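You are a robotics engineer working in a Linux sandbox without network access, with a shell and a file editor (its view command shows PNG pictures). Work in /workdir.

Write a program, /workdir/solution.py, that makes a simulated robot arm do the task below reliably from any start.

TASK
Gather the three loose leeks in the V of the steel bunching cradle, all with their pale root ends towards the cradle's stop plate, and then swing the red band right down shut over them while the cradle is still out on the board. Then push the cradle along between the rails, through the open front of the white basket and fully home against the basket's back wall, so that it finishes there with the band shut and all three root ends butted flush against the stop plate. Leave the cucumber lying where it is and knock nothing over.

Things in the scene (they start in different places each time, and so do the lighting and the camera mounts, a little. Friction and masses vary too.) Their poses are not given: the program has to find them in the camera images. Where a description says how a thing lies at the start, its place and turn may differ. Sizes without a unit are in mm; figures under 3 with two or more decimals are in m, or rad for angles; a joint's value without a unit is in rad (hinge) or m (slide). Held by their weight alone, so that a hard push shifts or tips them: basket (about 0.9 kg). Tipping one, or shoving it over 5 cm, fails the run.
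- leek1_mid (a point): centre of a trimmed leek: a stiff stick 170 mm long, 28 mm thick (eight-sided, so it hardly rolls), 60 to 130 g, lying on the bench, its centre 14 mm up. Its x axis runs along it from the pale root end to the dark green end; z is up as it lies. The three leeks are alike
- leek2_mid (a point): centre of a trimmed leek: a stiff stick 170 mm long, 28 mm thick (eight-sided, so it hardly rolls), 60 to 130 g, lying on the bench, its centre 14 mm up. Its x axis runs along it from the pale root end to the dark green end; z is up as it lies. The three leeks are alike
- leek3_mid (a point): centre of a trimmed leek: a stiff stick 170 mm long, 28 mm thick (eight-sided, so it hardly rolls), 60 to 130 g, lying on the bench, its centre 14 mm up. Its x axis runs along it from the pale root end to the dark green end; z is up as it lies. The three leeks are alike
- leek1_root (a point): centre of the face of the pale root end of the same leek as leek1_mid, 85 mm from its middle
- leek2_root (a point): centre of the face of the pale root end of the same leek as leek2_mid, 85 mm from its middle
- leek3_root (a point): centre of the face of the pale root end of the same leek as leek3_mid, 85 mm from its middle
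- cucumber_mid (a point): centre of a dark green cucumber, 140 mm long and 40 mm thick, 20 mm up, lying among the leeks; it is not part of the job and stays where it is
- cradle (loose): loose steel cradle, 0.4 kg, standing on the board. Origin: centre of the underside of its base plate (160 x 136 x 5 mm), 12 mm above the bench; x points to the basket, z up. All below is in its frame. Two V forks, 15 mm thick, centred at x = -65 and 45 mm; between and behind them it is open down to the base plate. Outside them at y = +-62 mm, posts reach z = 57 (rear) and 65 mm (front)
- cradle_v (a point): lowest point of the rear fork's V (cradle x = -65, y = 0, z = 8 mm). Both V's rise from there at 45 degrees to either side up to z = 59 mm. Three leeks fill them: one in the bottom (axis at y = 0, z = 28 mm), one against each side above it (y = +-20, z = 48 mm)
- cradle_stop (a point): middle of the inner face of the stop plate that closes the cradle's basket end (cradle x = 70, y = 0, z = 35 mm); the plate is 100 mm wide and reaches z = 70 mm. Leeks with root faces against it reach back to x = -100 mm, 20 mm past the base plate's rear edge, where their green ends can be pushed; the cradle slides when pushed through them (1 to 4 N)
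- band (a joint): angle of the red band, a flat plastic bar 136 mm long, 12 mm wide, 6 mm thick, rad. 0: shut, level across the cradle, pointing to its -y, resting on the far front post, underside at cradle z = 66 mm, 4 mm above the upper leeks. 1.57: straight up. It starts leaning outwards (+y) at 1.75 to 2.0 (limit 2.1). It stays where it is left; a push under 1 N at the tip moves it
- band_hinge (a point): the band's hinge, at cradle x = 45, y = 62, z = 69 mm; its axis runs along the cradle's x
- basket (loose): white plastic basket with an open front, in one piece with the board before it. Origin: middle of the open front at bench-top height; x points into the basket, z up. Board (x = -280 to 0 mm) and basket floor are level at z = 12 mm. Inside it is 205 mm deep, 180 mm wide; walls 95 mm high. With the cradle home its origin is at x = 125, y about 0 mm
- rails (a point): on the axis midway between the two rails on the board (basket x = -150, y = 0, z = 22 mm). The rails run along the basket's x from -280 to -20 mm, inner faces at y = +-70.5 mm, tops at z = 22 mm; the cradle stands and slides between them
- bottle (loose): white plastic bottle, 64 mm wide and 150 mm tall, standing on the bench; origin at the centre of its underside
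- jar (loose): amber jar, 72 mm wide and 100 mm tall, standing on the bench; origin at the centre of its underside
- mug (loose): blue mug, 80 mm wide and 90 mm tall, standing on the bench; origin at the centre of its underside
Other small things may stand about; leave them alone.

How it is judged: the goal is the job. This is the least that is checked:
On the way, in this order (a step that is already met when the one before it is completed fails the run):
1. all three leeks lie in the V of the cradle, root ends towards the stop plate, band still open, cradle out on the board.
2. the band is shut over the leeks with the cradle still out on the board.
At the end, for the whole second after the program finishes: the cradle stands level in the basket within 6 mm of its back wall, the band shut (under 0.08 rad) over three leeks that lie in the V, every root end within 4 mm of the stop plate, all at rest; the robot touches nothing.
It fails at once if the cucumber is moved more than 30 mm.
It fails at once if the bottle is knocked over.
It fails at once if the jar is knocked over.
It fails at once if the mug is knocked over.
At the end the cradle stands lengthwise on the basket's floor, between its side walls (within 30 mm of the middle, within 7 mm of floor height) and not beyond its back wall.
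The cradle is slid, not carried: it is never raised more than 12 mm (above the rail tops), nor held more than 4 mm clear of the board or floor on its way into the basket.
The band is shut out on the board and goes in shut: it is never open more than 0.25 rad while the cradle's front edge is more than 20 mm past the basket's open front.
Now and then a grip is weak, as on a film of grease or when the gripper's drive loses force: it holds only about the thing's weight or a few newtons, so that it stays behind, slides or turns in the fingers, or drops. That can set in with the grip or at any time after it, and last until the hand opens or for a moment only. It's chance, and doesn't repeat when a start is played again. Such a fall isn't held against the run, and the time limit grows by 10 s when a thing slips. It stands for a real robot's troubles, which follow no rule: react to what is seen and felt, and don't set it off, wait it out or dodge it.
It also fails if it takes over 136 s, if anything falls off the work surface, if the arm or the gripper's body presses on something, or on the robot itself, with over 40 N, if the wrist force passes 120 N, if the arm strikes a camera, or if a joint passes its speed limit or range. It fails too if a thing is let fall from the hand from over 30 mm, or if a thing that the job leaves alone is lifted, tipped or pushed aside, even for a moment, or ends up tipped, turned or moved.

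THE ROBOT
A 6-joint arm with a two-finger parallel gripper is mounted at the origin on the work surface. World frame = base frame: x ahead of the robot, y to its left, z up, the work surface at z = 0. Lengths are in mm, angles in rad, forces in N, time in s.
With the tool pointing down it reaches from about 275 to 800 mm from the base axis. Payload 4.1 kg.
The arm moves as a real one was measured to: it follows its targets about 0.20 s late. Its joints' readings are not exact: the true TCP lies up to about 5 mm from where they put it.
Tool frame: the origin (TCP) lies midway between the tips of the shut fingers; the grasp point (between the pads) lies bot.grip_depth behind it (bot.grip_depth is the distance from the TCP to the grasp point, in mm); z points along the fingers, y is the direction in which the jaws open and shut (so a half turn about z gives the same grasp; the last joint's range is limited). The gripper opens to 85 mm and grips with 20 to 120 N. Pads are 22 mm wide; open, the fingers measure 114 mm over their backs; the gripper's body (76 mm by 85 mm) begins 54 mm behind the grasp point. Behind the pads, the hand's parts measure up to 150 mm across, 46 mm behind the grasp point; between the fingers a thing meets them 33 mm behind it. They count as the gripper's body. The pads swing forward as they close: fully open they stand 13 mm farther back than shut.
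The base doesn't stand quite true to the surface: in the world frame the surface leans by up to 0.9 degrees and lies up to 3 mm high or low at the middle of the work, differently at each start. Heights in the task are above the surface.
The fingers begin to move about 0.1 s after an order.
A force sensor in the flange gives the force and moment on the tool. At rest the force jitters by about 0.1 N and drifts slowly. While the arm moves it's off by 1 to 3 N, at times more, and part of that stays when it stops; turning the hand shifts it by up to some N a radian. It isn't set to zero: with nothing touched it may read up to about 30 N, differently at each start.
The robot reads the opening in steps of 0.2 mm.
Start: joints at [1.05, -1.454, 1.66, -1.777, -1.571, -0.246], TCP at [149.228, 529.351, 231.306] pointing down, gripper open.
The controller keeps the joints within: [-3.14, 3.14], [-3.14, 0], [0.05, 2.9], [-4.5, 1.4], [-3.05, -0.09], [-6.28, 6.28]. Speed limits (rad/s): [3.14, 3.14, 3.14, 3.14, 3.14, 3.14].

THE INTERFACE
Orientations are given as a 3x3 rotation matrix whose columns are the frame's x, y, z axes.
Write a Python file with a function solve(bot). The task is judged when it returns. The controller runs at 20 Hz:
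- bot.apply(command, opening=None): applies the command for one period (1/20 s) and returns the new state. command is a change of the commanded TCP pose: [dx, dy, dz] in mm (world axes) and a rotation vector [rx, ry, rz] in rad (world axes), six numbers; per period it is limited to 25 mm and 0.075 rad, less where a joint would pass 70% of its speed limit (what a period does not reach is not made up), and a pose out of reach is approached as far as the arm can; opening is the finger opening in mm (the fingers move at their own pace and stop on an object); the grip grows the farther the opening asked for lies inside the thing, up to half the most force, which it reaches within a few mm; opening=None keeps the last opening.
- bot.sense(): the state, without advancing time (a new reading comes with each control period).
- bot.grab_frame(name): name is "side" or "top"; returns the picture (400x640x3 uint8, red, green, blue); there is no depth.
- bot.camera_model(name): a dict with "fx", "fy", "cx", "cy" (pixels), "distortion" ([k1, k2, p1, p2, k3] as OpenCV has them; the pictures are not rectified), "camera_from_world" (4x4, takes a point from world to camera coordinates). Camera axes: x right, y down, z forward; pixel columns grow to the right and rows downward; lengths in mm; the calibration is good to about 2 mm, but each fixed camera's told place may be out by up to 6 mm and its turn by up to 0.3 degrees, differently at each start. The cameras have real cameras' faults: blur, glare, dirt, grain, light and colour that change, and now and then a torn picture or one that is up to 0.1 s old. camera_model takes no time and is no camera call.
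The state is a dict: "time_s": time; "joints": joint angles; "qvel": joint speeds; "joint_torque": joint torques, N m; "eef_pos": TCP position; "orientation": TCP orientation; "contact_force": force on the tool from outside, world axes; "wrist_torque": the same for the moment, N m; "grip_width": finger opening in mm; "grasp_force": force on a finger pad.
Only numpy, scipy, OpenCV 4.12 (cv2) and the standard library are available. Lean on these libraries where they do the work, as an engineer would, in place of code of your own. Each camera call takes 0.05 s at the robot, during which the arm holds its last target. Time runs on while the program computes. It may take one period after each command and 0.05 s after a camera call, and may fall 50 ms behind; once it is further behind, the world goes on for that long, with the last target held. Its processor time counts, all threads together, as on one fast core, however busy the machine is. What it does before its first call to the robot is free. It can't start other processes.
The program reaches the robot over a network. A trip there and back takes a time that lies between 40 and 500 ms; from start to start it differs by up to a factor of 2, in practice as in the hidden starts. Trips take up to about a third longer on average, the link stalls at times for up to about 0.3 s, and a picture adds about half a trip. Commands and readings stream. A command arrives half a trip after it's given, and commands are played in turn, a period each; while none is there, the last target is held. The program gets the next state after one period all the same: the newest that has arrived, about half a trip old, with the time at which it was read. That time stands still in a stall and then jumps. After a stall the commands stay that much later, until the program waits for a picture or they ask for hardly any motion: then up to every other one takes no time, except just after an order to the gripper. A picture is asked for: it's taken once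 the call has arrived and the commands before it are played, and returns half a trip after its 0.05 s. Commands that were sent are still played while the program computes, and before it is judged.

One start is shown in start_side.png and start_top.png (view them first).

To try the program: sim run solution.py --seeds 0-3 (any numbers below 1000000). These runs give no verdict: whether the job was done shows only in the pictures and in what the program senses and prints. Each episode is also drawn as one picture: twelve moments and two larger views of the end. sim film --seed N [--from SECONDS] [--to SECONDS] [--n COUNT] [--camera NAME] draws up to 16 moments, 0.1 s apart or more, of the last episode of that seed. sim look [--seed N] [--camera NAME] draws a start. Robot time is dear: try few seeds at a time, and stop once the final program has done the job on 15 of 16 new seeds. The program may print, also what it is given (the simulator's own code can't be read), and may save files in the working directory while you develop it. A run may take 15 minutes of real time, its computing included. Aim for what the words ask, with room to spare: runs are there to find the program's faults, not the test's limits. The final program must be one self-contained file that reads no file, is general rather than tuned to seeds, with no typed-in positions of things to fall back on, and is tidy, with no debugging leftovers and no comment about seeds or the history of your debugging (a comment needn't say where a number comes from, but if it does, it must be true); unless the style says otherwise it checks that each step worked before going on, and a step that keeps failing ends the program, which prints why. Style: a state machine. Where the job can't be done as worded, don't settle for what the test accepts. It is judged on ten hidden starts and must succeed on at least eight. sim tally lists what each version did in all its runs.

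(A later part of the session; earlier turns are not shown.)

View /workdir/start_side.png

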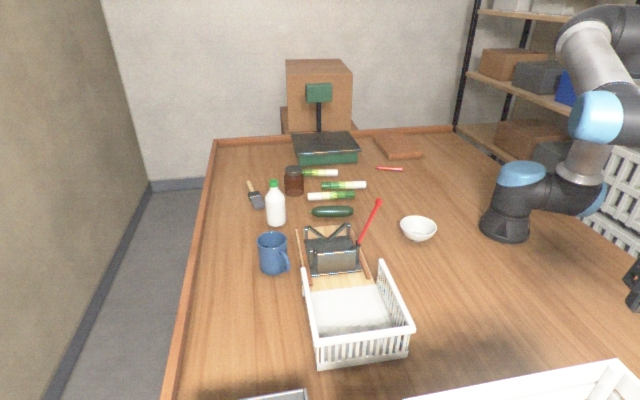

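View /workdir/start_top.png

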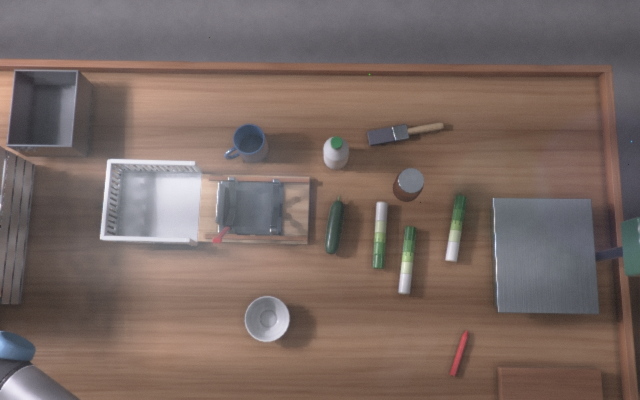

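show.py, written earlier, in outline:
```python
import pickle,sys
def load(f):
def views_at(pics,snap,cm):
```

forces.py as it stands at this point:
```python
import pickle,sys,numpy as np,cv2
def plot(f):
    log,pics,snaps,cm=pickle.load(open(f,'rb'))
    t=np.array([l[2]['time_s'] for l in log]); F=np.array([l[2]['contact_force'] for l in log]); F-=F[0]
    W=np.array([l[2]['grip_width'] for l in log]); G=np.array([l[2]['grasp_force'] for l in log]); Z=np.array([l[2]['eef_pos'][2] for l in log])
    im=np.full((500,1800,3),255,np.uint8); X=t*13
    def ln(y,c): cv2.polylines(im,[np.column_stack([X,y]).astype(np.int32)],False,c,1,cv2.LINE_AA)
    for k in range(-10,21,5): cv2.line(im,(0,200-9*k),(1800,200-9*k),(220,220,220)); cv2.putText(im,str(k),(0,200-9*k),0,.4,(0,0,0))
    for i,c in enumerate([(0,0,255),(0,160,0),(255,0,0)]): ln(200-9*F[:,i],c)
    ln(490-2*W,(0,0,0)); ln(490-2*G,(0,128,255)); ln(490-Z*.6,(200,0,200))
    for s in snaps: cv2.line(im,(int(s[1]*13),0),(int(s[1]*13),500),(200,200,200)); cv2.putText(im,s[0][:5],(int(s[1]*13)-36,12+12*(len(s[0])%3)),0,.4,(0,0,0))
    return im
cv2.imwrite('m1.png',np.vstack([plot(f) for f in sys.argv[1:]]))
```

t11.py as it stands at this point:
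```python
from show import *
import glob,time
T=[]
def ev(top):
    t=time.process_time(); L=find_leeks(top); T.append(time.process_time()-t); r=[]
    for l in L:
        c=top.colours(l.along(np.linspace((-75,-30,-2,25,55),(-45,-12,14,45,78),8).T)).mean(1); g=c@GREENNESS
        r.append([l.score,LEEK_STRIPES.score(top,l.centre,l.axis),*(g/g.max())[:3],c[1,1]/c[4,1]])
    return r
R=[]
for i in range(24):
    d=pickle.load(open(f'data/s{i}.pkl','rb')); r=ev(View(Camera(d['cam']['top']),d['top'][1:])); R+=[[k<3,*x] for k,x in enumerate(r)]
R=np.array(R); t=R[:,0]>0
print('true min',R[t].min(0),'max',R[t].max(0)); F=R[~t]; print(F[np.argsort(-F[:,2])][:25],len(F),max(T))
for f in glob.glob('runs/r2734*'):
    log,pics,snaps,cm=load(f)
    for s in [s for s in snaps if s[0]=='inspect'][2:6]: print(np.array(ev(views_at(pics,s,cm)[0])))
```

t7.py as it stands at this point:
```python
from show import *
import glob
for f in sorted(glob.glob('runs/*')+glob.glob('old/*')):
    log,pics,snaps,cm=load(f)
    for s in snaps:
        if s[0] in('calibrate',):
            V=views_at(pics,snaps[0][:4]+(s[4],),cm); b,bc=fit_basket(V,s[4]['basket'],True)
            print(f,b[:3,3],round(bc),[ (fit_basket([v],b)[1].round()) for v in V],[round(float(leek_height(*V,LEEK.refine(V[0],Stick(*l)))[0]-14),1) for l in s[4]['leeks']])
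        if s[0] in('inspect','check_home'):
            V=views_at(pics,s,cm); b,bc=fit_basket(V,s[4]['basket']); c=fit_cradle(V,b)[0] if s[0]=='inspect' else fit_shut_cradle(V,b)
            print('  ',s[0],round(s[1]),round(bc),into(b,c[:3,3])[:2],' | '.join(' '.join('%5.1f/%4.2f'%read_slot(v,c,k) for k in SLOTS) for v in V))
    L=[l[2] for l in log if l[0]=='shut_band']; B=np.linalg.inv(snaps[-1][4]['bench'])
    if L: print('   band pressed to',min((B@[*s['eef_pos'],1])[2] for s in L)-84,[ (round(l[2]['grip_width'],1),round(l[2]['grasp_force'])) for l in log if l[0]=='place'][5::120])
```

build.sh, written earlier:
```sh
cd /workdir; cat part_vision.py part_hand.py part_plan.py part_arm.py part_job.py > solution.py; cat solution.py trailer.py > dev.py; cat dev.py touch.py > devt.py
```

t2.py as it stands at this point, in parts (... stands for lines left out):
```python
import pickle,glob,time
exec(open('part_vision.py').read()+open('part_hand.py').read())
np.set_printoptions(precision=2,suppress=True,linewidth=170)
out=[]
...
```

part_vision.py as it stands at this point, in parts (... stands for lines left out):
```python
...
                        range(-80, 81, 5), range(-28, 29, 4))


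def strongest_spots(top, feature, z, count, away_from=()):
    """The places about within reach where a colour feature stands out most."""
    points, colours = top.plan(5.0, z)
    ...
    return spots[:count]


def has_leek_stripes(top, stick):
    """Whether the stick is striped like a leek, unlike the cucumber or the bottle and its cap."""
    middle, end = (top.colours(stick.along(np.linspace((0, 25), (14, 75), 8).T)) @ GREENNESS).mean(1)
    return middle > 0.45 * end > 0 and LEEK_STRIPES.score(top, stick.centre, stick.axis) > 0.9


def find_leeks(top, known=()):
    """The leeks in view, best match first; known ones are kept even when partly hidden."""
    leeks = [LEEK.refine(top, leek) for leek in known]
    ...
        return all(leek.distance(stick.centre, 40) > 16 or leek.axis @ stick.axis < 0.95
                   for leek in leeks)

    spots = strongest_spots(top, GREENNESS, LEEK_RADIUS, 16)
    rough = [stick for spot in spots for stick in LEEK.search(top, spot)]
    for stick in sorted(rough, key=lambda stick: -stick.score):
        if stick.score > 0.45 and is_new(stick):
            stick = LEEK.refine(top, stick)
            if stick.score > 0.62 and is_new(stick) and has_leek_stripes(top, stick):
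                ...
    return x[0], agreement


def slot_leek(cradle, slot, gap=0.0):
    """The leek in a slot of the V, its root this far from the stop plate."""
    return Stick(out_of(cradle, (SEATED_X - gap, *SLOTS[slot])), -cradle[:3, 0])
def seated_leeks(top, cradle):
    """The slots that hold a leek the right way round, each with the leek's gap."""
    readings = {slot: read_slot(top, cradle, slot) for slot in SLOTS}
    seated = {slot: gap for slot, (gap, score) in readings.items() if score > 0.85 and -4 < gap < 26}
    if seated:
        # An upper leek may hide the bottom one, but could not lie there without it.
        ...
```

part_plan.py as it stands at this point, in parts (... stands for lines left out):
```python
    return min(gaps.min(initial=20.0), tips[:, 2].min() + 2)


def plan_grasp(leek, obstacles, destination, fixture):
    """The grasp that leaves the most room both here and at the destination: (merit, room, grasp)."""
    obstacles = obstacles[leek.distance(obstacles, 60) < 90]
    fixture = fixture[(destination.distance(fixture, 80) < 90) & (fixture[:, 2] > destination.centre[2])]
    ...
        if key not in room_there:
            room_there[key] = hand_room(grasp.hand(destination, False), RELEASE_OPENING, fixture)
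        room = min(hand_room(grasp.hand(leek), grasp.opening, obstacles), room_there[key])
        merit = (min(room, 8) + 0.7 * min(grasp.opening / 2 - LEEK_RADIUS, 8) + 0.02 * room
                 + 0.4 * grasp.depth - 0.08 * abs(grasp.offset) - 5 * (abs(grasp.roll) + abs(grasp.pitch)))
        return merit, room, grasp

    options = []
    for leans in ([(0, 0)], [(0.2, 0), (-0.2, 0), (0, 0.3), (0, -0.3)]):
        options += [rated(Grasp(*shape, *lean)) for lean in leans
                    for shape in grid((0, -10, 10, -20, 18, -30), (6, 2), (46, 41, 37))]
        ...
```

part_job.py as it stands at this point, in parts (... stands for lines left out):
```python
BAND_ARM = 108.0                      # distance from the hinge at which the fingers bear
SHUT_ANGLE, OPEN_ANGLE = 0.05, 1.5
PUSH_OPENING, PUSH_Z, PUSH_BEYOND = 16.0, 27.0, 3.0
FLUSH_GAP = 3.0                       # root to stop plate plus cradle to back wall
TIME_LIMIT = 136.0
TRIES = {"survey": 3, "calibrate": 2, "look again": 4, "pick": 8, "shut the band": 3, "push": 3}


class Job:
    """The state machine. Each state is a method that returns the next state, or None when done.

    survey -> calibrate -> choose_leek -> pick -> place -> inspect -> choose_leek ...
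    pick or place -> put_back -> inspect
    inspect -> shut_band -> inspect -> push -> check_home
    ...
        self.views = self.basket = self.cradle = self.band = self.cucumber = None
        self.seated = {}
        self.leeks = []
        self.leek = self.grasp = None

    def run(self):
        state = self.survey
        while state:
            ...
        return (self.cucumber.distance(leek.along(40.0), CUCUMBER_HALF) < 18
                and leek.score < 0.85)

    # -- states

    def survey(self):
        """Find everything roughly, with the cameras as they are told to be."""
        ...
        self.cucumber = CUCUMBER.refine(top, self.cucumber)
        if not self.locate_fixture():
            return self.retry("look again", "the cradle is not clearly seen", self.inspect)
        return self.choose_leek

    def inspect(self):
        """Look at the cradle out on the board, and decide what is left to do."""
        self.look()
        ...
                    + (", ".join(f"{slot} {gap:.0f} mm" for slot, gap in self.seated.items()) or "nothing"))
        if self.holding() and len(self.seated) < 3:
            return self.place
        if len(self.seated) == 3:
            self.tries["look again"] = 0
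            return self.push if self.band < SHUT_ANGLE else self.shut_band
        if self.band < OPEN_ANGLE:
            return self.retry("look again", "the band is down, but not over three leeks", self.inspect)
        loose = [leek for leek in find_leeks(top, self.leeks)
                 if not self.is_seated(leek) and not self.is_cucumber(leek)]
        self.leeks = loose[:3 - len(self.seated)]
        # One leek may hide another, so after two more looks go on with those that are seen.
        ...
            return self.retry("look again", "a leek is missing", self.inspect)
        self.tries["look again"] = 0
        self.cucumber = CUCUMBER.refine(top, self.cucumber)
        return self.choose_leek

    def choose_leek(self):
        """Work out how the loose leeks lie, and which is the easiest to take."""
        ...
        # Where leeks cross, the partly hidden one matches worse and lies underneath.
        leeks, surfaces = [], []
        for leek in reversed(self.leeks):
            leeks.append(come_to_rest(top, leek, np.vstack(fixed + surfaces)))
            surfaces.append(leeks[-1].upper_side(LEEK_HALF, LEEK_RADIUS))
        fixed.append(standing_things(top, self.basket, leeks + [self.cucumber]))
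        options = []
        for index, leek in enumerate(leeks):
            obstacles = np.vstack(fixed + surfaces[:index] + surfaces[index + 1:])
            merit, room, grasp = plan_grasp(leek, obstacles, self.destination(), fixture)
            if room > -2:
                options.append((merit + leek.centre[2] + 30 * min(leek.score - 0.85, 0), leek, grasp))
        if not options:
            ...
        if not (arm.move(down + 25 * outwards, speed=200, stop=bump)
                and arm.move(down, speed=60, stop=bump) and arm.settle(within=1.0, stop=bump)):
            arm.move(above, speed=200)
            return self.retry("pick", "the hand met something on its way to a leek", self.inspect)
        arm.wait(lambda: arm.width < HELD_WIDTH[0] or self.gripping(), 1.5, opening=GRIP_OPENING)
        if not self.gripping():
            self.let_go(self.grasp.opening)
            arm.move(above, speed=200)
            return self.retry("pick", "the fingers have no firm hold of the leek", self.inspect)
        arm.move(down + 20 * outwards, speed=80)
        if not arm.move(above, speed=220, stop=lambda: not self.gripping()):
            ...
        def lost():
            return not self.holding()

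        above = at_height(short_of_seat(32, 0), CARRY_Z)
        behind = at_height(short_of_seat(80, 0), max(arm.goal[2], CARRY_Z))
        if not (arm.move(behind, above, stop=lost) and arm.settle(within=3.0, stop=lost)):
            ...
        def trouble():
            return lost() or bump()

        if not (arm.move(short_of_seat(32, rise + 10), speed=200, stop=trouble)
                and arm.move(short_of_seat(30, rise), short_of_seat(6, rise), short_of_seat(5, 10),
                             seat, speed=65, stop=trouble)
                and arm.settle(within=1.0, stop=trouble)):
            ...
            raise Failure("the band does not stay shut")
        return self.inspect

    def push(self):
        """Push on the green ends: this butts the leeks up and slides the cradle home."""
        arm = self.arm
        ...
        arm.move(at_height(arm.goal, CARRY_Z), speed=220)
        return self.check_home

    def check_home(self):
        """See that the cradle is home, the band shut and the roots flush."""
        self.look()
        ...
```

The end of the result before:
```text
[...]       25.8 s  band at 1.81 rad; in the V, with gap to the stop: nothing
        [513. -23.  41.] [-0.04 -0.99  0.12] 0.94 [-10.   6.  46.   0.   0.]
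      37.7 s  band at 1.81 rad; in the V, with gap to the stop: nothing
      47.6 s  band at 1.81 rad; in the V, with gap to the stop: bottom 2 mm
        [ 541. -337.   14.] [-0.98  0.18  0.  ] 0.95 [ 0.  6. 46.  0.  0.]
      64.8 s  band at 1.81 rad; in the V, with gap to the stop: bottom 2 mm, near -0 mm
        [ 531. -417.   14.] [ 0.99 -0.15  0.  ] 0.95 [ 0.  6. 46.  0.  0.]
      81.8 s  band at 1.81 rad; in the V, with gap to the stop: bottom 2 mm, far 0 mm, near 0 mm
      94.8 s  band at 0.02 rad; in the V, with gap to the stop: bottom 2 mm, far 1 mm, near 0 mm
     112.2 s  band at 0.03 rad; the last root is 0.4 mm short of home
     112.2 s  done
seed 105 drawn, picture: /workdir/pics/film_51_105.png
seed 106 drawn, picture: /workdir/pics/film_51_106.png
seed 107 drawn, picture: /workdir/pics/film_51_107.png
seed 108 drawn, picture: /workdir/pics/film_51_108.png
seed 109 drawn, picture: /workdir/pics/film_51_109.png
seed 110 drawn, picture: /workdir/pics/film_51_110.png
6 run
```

```bash
cd /workdir; cat > t12.py <<'E'
from show import *
out=[]
for a in sys.argv[1:]:
    f,t=a.split(':'); import glob; f=glob.glob('*/'+f+'*')[-1]
    log,pics,snaps,cm=load(f); s=min((s for s in snaps if s[0] in('inspect','check_home')),key=lambda s:abs(s[1]-float(t)))
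    top,side=views_at(pics,s,cm); c=s[4]['cradle']; im=rect(top,c,60,X=(-190,110),Y=(-110,110))
    u=side.camera.project(out_of(c,(-20,0,50))).astype(int)
    out.append(np.hstack([im,cv2.resize(side.image[u[1]-55:u[1]+55,u[0]-55:u[0]+55,::-1].astype(np.uint8),(440,440),interpolation=cv2.INTER_CUBIC)]))
    print(f,s[1],[np.array(read_slot(top,c,k)) for k in SLOTS])
    rough=sorted([st for sp in strongest_spots(top,GREENNESS,14,16) for st in LEEK.search(top,sp)],key=lambda s:-s.score)
    for l in rough[:10]:
        l=LEEK.refine(top,l)
        if np.linalg.norm(l.centre-c[:3,3])<200: print('   ',into(c,top.camera.at_height(l.centre,60)),l.axis@c[:3,:3],round(l.score,2),round(LEEK_STRIPES.score(top,l.centre,l.axis),2),has_leek_stripes(top,l))
cv2.imwrite('m0.png',np.vstack(out))
E
python3 t12.py r2713:55 r2693:42 r2693:121 r2562:66; python3 forces.py runs/r2713* runs/r2800*
```

View /workdir/m0.png

View /workdir/m1.png

```text
runs/r2713_1670_15378.pkl 55.5083 [array([0.  , 0.97]), array([26.5 ,  0.97]), array([1.  , 0.98])]
    [-18.06  18.37  48.  ] [-1.    0.01  0.  ] 0.87 0.96 True
    [-39.84 -20.48  48.  ] [-1.    0.03  0.  ] 0.86 0.98 True
    [-73.33 -47.93  48.  ] [-0.19  0.98  0.  ] 0.7 0.88 False
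    [ 0.14 -8.91 48.  ] [-0.83  0.56  0.  ] 0.63 0.91 False
runs/r2693_1215_15526.pkl 42.3 [array([0.5 , 0.94]), array([24.  ,  0.59]), array([-5.  ,  0.61])]
    [-23.58   3.71  48.  ] [-1.    0.03  0.  ] 0.75 0.79 False
    [ -1.7  -15.91  48.  ] [-0.79  0.62  0.  ] 0.65 0.9 False
runs/r2693_1215_15526.pkl 121.4583 [array([1.  , 0.92]), array([25.  ,  0.54]), array([-5.  ,  0.46])]
    [-29.05   3.51  48.  ] [-1.    0.02  0.  ] 0.74 0.65 False
    [-166.97  117.61   48.  ] [-0.97 -0.26  0.  ] 0.63 0.87 False
    [ -1.39 -14.8   48.  ] [-0.79  0.61  0.  ] 0.63 0.88 False
runs/r2562_1899_15624.pkl 66.6 [array([-1.  ,  0.95]), array([-0.5 ,  0.99]), array([23.  ,  0.99])]
    [-42.71  19.27  48.  ] [-1.    0.02  0.  ] 0.84 0.94 True
    [-117.83   23.52   48.  ] [ 1.   -0.08  0.  ] 0.7 0.84 False
    [-16.11 -20.21  48.  ] [-1.    0.04  0.  ] 0.71 0.97 True
    [-91.51 -25.39  48.  ] [0.99 0.15 0.  ] 0.7 0.88 False
```

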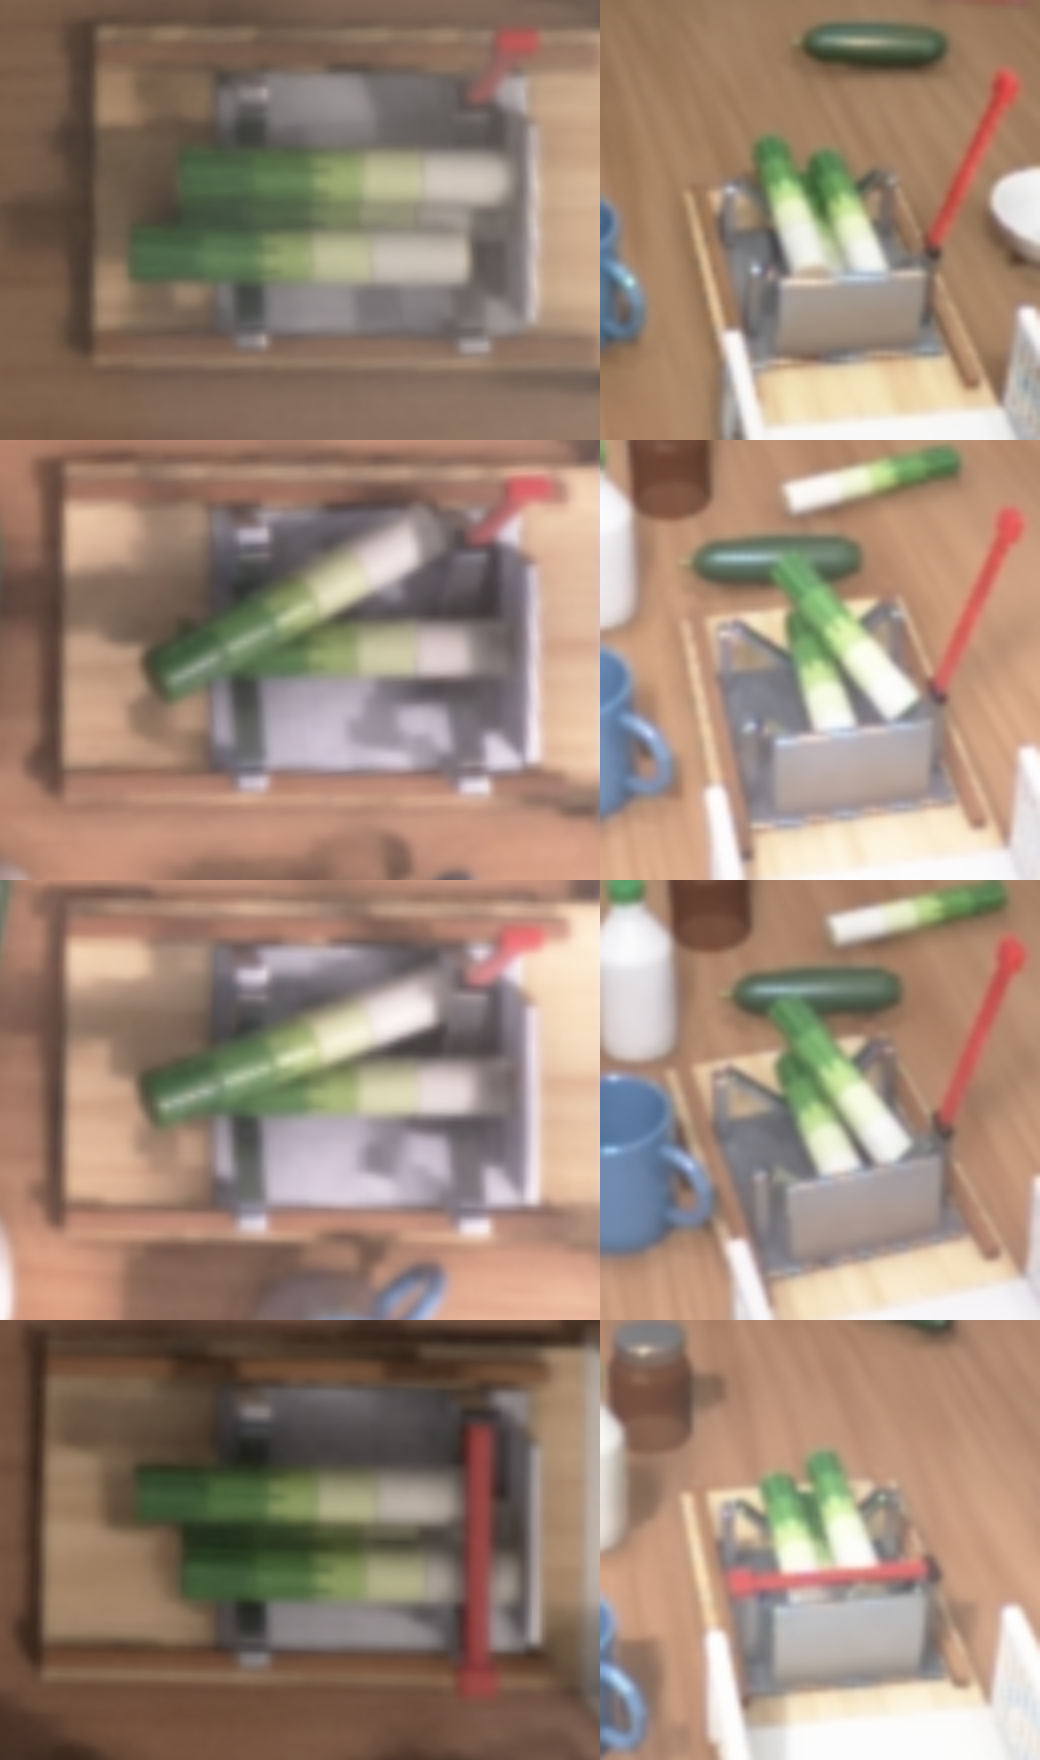

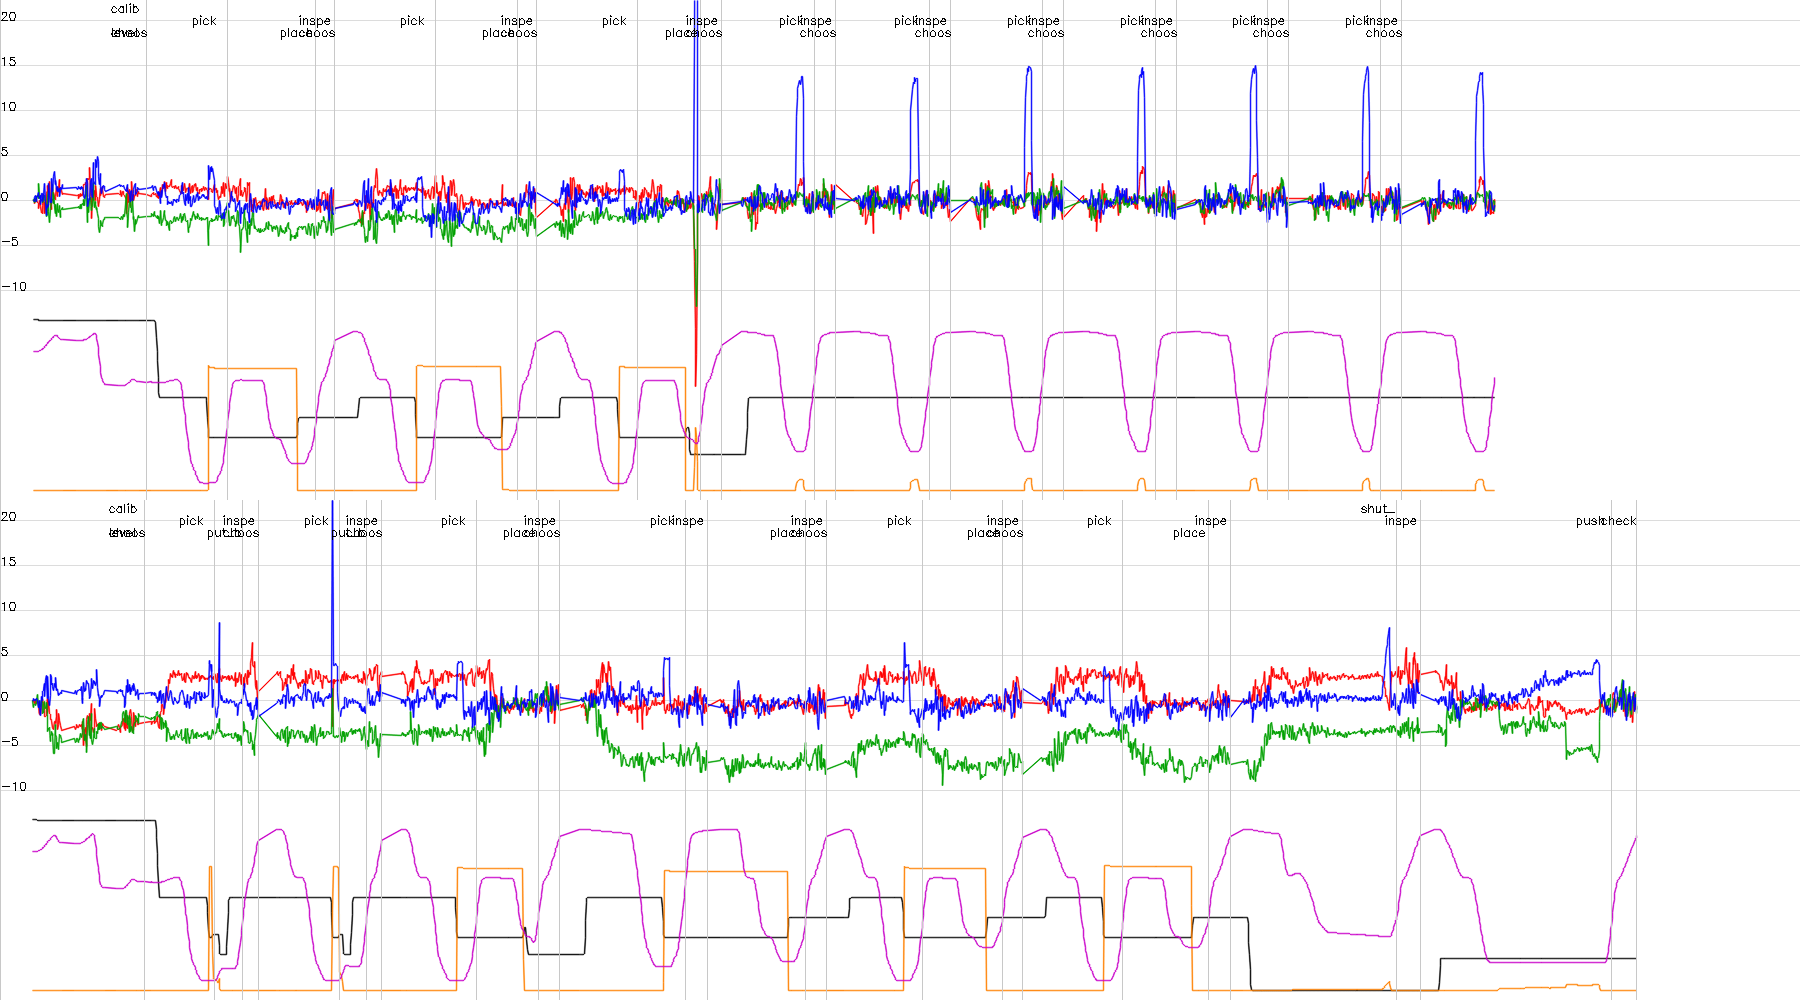

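```bash
cd /workdir; python3 - <<'E'
s=open('part_vision.py').read()
a=s.index('def strongest_spots'); b=s.index('def has_leek_stripes')
s=s[:a]+'''def strongest_spots(top, feature, z, count, apart=7, away_from=()):
    """The places about within reach where a colour feature stands out most, some cells apart."""
    points, colours = top.plan(5.0, z)
    strength = high_pass(cv2.GaussianBlur(colours @ feature, (0, 0), 1.8), 8)
    radius = np.hypot(points[..., 0], points[..., 1])
    free = (radius > REACH[0]) & (radius < REACH[1] + 60)
    for leek in away_from:
        free &= leek.distance(points, LEEK_HALF) > 22
    spots = []
    for _ in range(count):
        row, column = np.unravel_index(np.argmax(np.where(free, strength, -np.inf)), free.shape)
        spots.append(points[row, column])
        free[max(row - apart, 0):row + apart + 1, max(column - apart, 0):column + apart + 1] = False
    return spots


'''+s[b:]
s=s.replace('def find_leeks(top, known=()):','def find_leeks(top, known=(), thorough=False):')
s=s.replace('''    spots = strongest_spots(top, GREENNESS, LEEK_RADIUS, 16)
''','''    spots = strongest_spots(top, GREENNESS, LEEK_RADIUS, *((90, 1) if thorough else (20, 4)))
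''').replace('''sorted(rough, key=lambda stick: -stick.score):
        if stick.score > 0.45 and is_new(stick):''','''sorted(rough, key=lambda stick: -stick.score)[:70]:
        if stick.score > 0.5 and is_new(stick):''')
s=s.replace('apart=7, away_from','apart=4, away_from')
s=s.replace('''def slot_leek(''','''def triangulate_leek(top, side, leek):
    """A propped-up leek's pose from both views, where the side view clearly contradicts the guess."""
    heading, upwards = unit(leek.axis * (1, 1, 0)), unit(top.camera.position - leek.centre)
    level = unit(leek.axis - leek.axis[2] / upwards[2] * upwards)
    heights, slopes, _ = grid(np.arange(18, 110, 4), np.arange(-0.7, 0.71, 0.07), [0]).T
    centres = top.camera.at_height(leek.centre[None], heights[:, None])
    axes = level + np.outer(slopes, upwards)
    axes /= np.linalg.norm(axes, axis=1, keepdims=True)
    above_bench = heights - LEEK_HALF * abs(axes[:, 2]) > 8
    best = np.argmax(LEEK.score(side, centres, axes) * above_bench)

    def moved(x):
        return centres[best] + x[:3], unit(axes[best] + x[3] * np.cross(UP, heading) + x[4] * UP)

    x, _ = maximise(lambda x: LEEK.score(top, *moved(x)) + LEEK.score(side, *moved(x)),
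                    np.zeros(5), (2, 2, 2, 0.03, 0.04))
    if LEEK.score(side, *moved(x)) > max(0.65, LEEK.score(side, leek.centre, leek.axis) + 0.08):
        return Stick(*moved(x), LEEK.score(top, *moved(x)))
    return leek


def slot_leek(''')
s=s.replace('score > 0.85 and -4 < gap < 26','score > 0.85 and -4 < gap < 30')
open('part_vision.py','w').write(s)

s=open('part_plan.py').read()
s=s.replace('''def plan_grasp(leek, obstacles, destination, fixture):
    """The grasp that leaves the most room both here and at the destination: (merit, room, grasp)."""''','''def plan_grasp(leek, obstacles, destination, fixture, failed):
    """The grasp with the most room here and at the destination, unlike those that failed.

    Returns its merit, its room and the grasp.
    """''')
s=s.replace('''        return merit, room, grasp
''','''        merit -= 2 * sum((grasp.offset == other.offset) + (grasp.roll == other.roll)
                         + (grasp.depth == other.depth) for other in failed)
        return merit, room, grasp
''')
a=s.index('    options = []\n    for leans')
s=s[:a]+'''    upright = [(0, 0)]
    leaning = [(0.2, 0), (-0.2, 0), (0.36, 0), (-0.36, 0), (0, 0.3), (0, -0.3)]
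    options = []
    for leans in (upright, leaning):
        options += [rated(Grasp(*shape, *lean)) for lean in leans
                    for shape in grid((0, -10, 10, -20, 18, -30), (6, 2), (46, 41, 36))]
        best = max(options, key=lambda option: option[0])
        if best[1] > 7 and not failed:
            break
    return best
'''
s=s.replace("merit = (min(room, 8) + 0.7","merit = (min(room, 8) + min(room - 2, 0) + 0.7")
open('part_plan.py','w').write(s)

s=open('part_job.py').read()
s=s.replace('''            leeks.append(come_to_rest(top, leek, np.vstack(fixed + surfaces)))
''','''            leek = come_to_rest(top, leek, np.vstack(fixed + surfaces))
            leeks.append(leek if leek.centre[2] < 18 else triangulate_leek(*self.views, leek))
''')
s=s.replace('''            merit, room, grasp = plan_grasp(leek, obstacles, self.destination(), fixture)
''','''            failed = [grasp for place, grasp in self.failed if np.linalg.norm(place - leek.centre) < 15]
            merit, room, grasp = plan_grasp(leek, obstacles, self.destination(), fixture, failed)
''')
s=s.replace('''        self.leek = self.grasp = None
''','''        self.leek = self.grasp = None
        self.failed = []                  # places and grasps that met something or missed the leek
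''')
s=s.replace('''            return self.retry("pick", "the hand met something''','''            self.failed.append((self.leek.centre, self.grasp))
            return self.retry("pick", "the hand met something''')
s=s.replace('''        if not self.gripping():
            self.let_go(''','''        if not self.gripping():
            if not self.holding():
                self.failed.append((self.leek.centre, self.grasp))
            self.let_go(''')
s=s.replace('find_leeks(top, self.leeks)\n','find_leeks(top, self.leeks, thorough=self.tries["look again"] > 0)\n')
s=s.replace('short_of_seat(32, 0)','short_of_seat(24, 0)').replace('short_of_seat(32, rise + 10)','short_of_seat(24, rise + 10)').replace('short_of_seat(30, rise)','short_of_seat(23, rise)')
s=s.replace('''        if len(self.seated) == 3:
            self.tries["look again"] = 0
            return self.push if self.band < SHUT_ANGLE else self.shut_band
''','''        if len(self.seated) == 3:
            self.tries["look again"] = 0
            if self.band < SHUT_ANGLE:
                return self.push
            return self.even_up if self.uneven() else self.shut_band
''')
s=s.replace('''        return self.choose_leek

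    def choose_leek''','''        all_clear = all(np.linalg.norm(leek.centre - self.cradle[:3, 3]) > 150 for leek in self.leeks)
        return self.even_up if self.uneven() and all_clear else self.choose_leek

    def choose_leek''')
a=s.index('    def push(self):'); b=s.index('    def check_home')
s=s[:a]+'''    def even_up(self):
        """Slide a leek that fell short along the V, up to the stop plate."""
        self.push_ends(self.cradle, BUTT_BEYOND)
        return self.retry("even up", "a root was short of the stop plate and has been pushed up", self.inspect)

    def push(self):
        """Slide the cradle home through the leeks, which keeps their roots against the stop."""
        self.push_ends(self.basket @ pose((HOME_X, 0, FLOOR_Z)), PUSH_BEYOND)
        return self.check_home

'''+s[b:]
s=s.replace('''    # -- states
''','''    def uneven(self):
        return max(self.seated.values(), default=0) > EVEN_GAP

    def push_ends(self, cradle, beyond):
        """Push the green ends, with the fingers' edges, until the leeks are seated in that cradle pose."""
        arm = self.arm
        yaw = nearest_angle(yaw_of(self.basket), arm.goal[3], np.pi)
        contact_x = SEATED_X - LEEK_HALF - PAD_HALF_WIDTH
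        start = aim(out_of(self.cradle, (contact_x - max(self.seated.values()) - 10, 0, PUSH_Z)), yaw)
        end = aim(out_of(cradle, (contact_x + beyond, 0, PUSH_Z)), yaw)
        ahead = aim(self.basket[:3, 0], 0)
        arm.move(at_height(start, CARRY_Z), opening=PUSH_OPENING)
        arm.settle(within=2.0)
        bump = arm.collision(12.0)
        if arm.move(start, speed=130, stop=bump) and arm.settle(within=1.5, stop=bump):
            jam = arm.collision(20.0)
            if arm.move(end - 10 * ahead, speed=65, stop=jam) and arm.move(end, speed=10, stop=jam):
                arm.settle(within=0.4, stop=jam)
            arm.move(arm.goal - 12 * ahead, speed=50)
        arm.move(at_height(arm.goal, CARRY_Z), speed=220)

    # -- states
''')
s=s.replace('FLUSH_GAP =','EVEN_GAP = 7.0                        # a wider gap to the stop is closed before going on\nFLUSH_GAP =').replace('"pick": 8, ','"pick": 8, "even up": 4, ')
open('part_job.py','w').write(s)
E
sh build.sh; cat > t13.py <<'E'
from show import *
import glob,time
class FB:
    def __init__(s,cm): s.cm=cm
    def sense(s): return dict(eef_pos=np.array([230,-270,260.]),orientation=np.diag([1,-1,-1.]),grip_width=44,time_s=0)
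    def camera_model(s,n): return s.cm[n]
out=[]
for a in sys.argv[1:]:
    f,t=a.split(':'); f=sorted(glob.glob('*/'+f+'*'))[-1]
    log,pics,snaps,cm=load(f); i=min((i for i,s in enumerate(snaps) if s[0]=='inspect'),key=lambda i:abs(snaps[i][1]-float(t))); s=snaps[i]
    job=Job(FB(cm)); V=views_at(pics,s,cm); job.cameras=dict(top=V[0].camera,side=V[1].camera); job.views=V; job.look=lambda:0
    job.basket=s[4]['basket']; job.cucumber=Stick(*s[4]['cuc']); job.leeks=[Stick(*l) for l in snaps[i-1][4]['leeks']]
    st=job.inspect; t0=time.process_time()
    try:
        while st.__name__ in('inspect','choose_leek'): st=st()
    except Failure as e: print(e); continue
    print(a,st.__name__,round(time.process_time()-t0,2),[round(l.score,2) for l in job.leeks],job.leek and (into(job.cradle,job.leek.centre),job.leek.axis@job.cradle[:3,:3],np.array(list(vars(job.grasp).values()))))
    row=[]
    if not job.leek: continue
    for v in V:
        u=v.camera.project(job.leek.centre).astype(int)-50; im=cv2.resize(v.image[u[1]:u[1]+100,u[0]:u[0]+100,::-1].astype(np.uint8),(400,400),interpolation=cv2.INTER_CUBIC)
        for sgn in(1,-1):
            asd=unit(np.cross(job.leek.axis,job.leek.centre-v.camera.position))*14*sgn
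            cv2.polylines(im,[((v.camera.project(job.leek.along(np.array([-85,85.]))+asd)-u+.5)*4).astype(np.int32)],False,(0,0,255))
        row.append(im)
    out.append(np.hstack(row))
if len(out)%2: out.append(out[0]*0)
cv2.imwrite('m0.png',np.vstack([np.hstack(out[i:i+2]) for i in range(0,len(out),2)]))
E
python3 t13.py r2713:55 r2693:42 r2693:121 r2693:133 r2800:43 r2563:26 r2734:20 r2814:45| sed 's/array//g;s/np.float..//g'; python3 t11.py | head -3; python3 t9.py | head -1;  python3 t7.py | grep -A7 'runs/r2562' | cut -d'|' -f1
```

View /workdir/m0.png

```text
   0.0 s  band at 1.87 rad; in the V, with gap to the stop: bottom 0 mm, far 26 mm, near 1 mm
r2713:55 even_up 0.05 [(0.93)] None
   0.0 s  band at 1.89 rad; in the V, with gap to the stop: bottom 0 mm
   0.0 s  a leek is missing; trying again
   0.0 s  band at 1.89 rad; in the V, with gap to the stop: bottom 0 mm
   0.0 s  a leek is missing; trying again
   0.0 s  band at 1.89 rad; in the V, with gap to the stop: bottom 0 mm
r2693:42 pick 2.49 [(0.94)] (([-329.85,  108.88,    2.  ]), ([-0.26,  0.97,  0.  ]), ([ 0.,  6., 46.,  0.,  0.]))
   0.0 s  band at 1.89 rad; in the V, with gap to the stop: bottom 1 mm
   0.0 s  a leek is missing; trying again
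   0.0 s  band at 1.89 rad; in the V, with gap to the stop: bottom 1 mm
   0.0 s  a leek is missing; trying again
   0.0 s  band at 1.89 rad; in the V, with gap to the stop: bottom 1 mm
r2693:121 pick 2.44 [(0.93)] (([-313.93,  174.35,    2.  ]), ([-0.12,  0.99,  0.  ]), ([ 0.,  6., 46.,  0.,  0.]))
   0.0 s  band at 1.89 rad; in the V, with gap to the stop: bottom 1 mm
r2693:133 pick 1.03 [(0.93), (0.77)] (([-40.82,  22.22,  47.37]), ([-0.91, -0.29,  0.31]), ([-10.  ,   6.  ,  46.  ,   0.36,   0.  ]))
   0.0 s  band at 1.90 rad; in the V, with gap to the stop: nothing
r2800:43 pick 0.9 [(0.96), (0.95), (0.94)] (([-45.14,   0.02,  26.55]), ([-1.  , -0.04,  0.08]), ([-10.,   6.,  46.,   0.,   0.]))
   0.0 s  band at 1.81 rad; in the V, with gap to the stop: nothing
r2563:26 pick 0.92 [(0.95), (0.95), (0.94)] (([-44.56,   1.8 ,  28.45]), ([-0.99,  0.04,  0.12]), ([-10.,   6.,  46.,   0.,   0.]))
   0.0 s  band at 1.94 rad; in the V, with gap to the stop: nothing
r2734:20 pick 0.87 [(0.94), (0.89), (0.87)] (([-173.95,   22.04,   31.88]), ([-0.75,  0.66,  0.09]), ([ 0.,  6., 46.,  0.,  0.]))
true min [ 1.    0.85  0.93 -0.16  0.06  0.57  1.2 ] max [1.   0.96 0.99 0.07 0.56 1.   2.54]
[[ 0.    0.8   0.9  -0.15  0.65  0.88  1.32]] 1 0.41693557999999964
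0.89 0.89; 0.92 0.93; 0.94 0.9; 0.92 0.89; 0.91 0.89; 0.92 0.89; 0.95 0.91; 0.92 0.91; 0.94 0.9; 0.93 0.91; 0.93 0.88; 0.93 0.91; 0.89 0.89; 0.92 0.91; 0.91 0.89; 0.92 0.9; 0.94 0.9; 0.94 0.87; 0.89 0.88; 0.93 0.87; 0.93 0.9; 0.95 0.91; 0.94 0.92; 0.95 0.92; 
runs/r2562_1899_15624.pkl [544.28 104.88   0.47] 31 [np.float64(34.0), np.float64(34.0)] [3.2, 4.6, 3.2]
   inspect 26 31 [-111.38   -0.97]  -1.0/0.99  24.5/0.63   6.5/0.70 
   inspect 39 31 [-111.63   -1.45]  -1.0/0.98  24.0/0.63  23.5/0.99 
   inspect 55 30 [-111.76   -1.46]  -1.0/0.98  -0.5/0.99  23.5/0.99 
   inspect 67 30 [-111.82   -1.87]  -1.0/0.95  -0.5/0.99  23.0/0.99 
   check_home 85 31 [121.62   0.47]  -4.5/0.90  -3.0/0.96  -3.0/0.98 
   band pressed to 3.2646151565611206 [(26.3, 61), (36.1, 0), (27.6, 15)]
runs/r2563_1506_15469.pkl [515.45 162.34   0.91] 40 [np.float64(45.0), np.float64(37.0)] [4.0, 2.8, 3.4]
Traceback (most recent call last):
  File "/workdir/t13.py", line 9, in <module>
    f,t=a.split(':'); f=sorted(glob.glob('*/'+f+'*'))[-1]
                        ~~~~~~~~~~~~~~~~~~~~~~~~~~~~~^^^^
IndexError: list index out of range
Traceback (most recent call last):
  File "/workdir/t9.py", line 17, in <module>
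    V[0].camera.calibrate([x[:2] for x in S['top']]); V[1].camera.calibrate([S['side'][i][:2] for i in idx])
                                                                             ~~~~~~~~~^^^
IndexError: list index out of range
```

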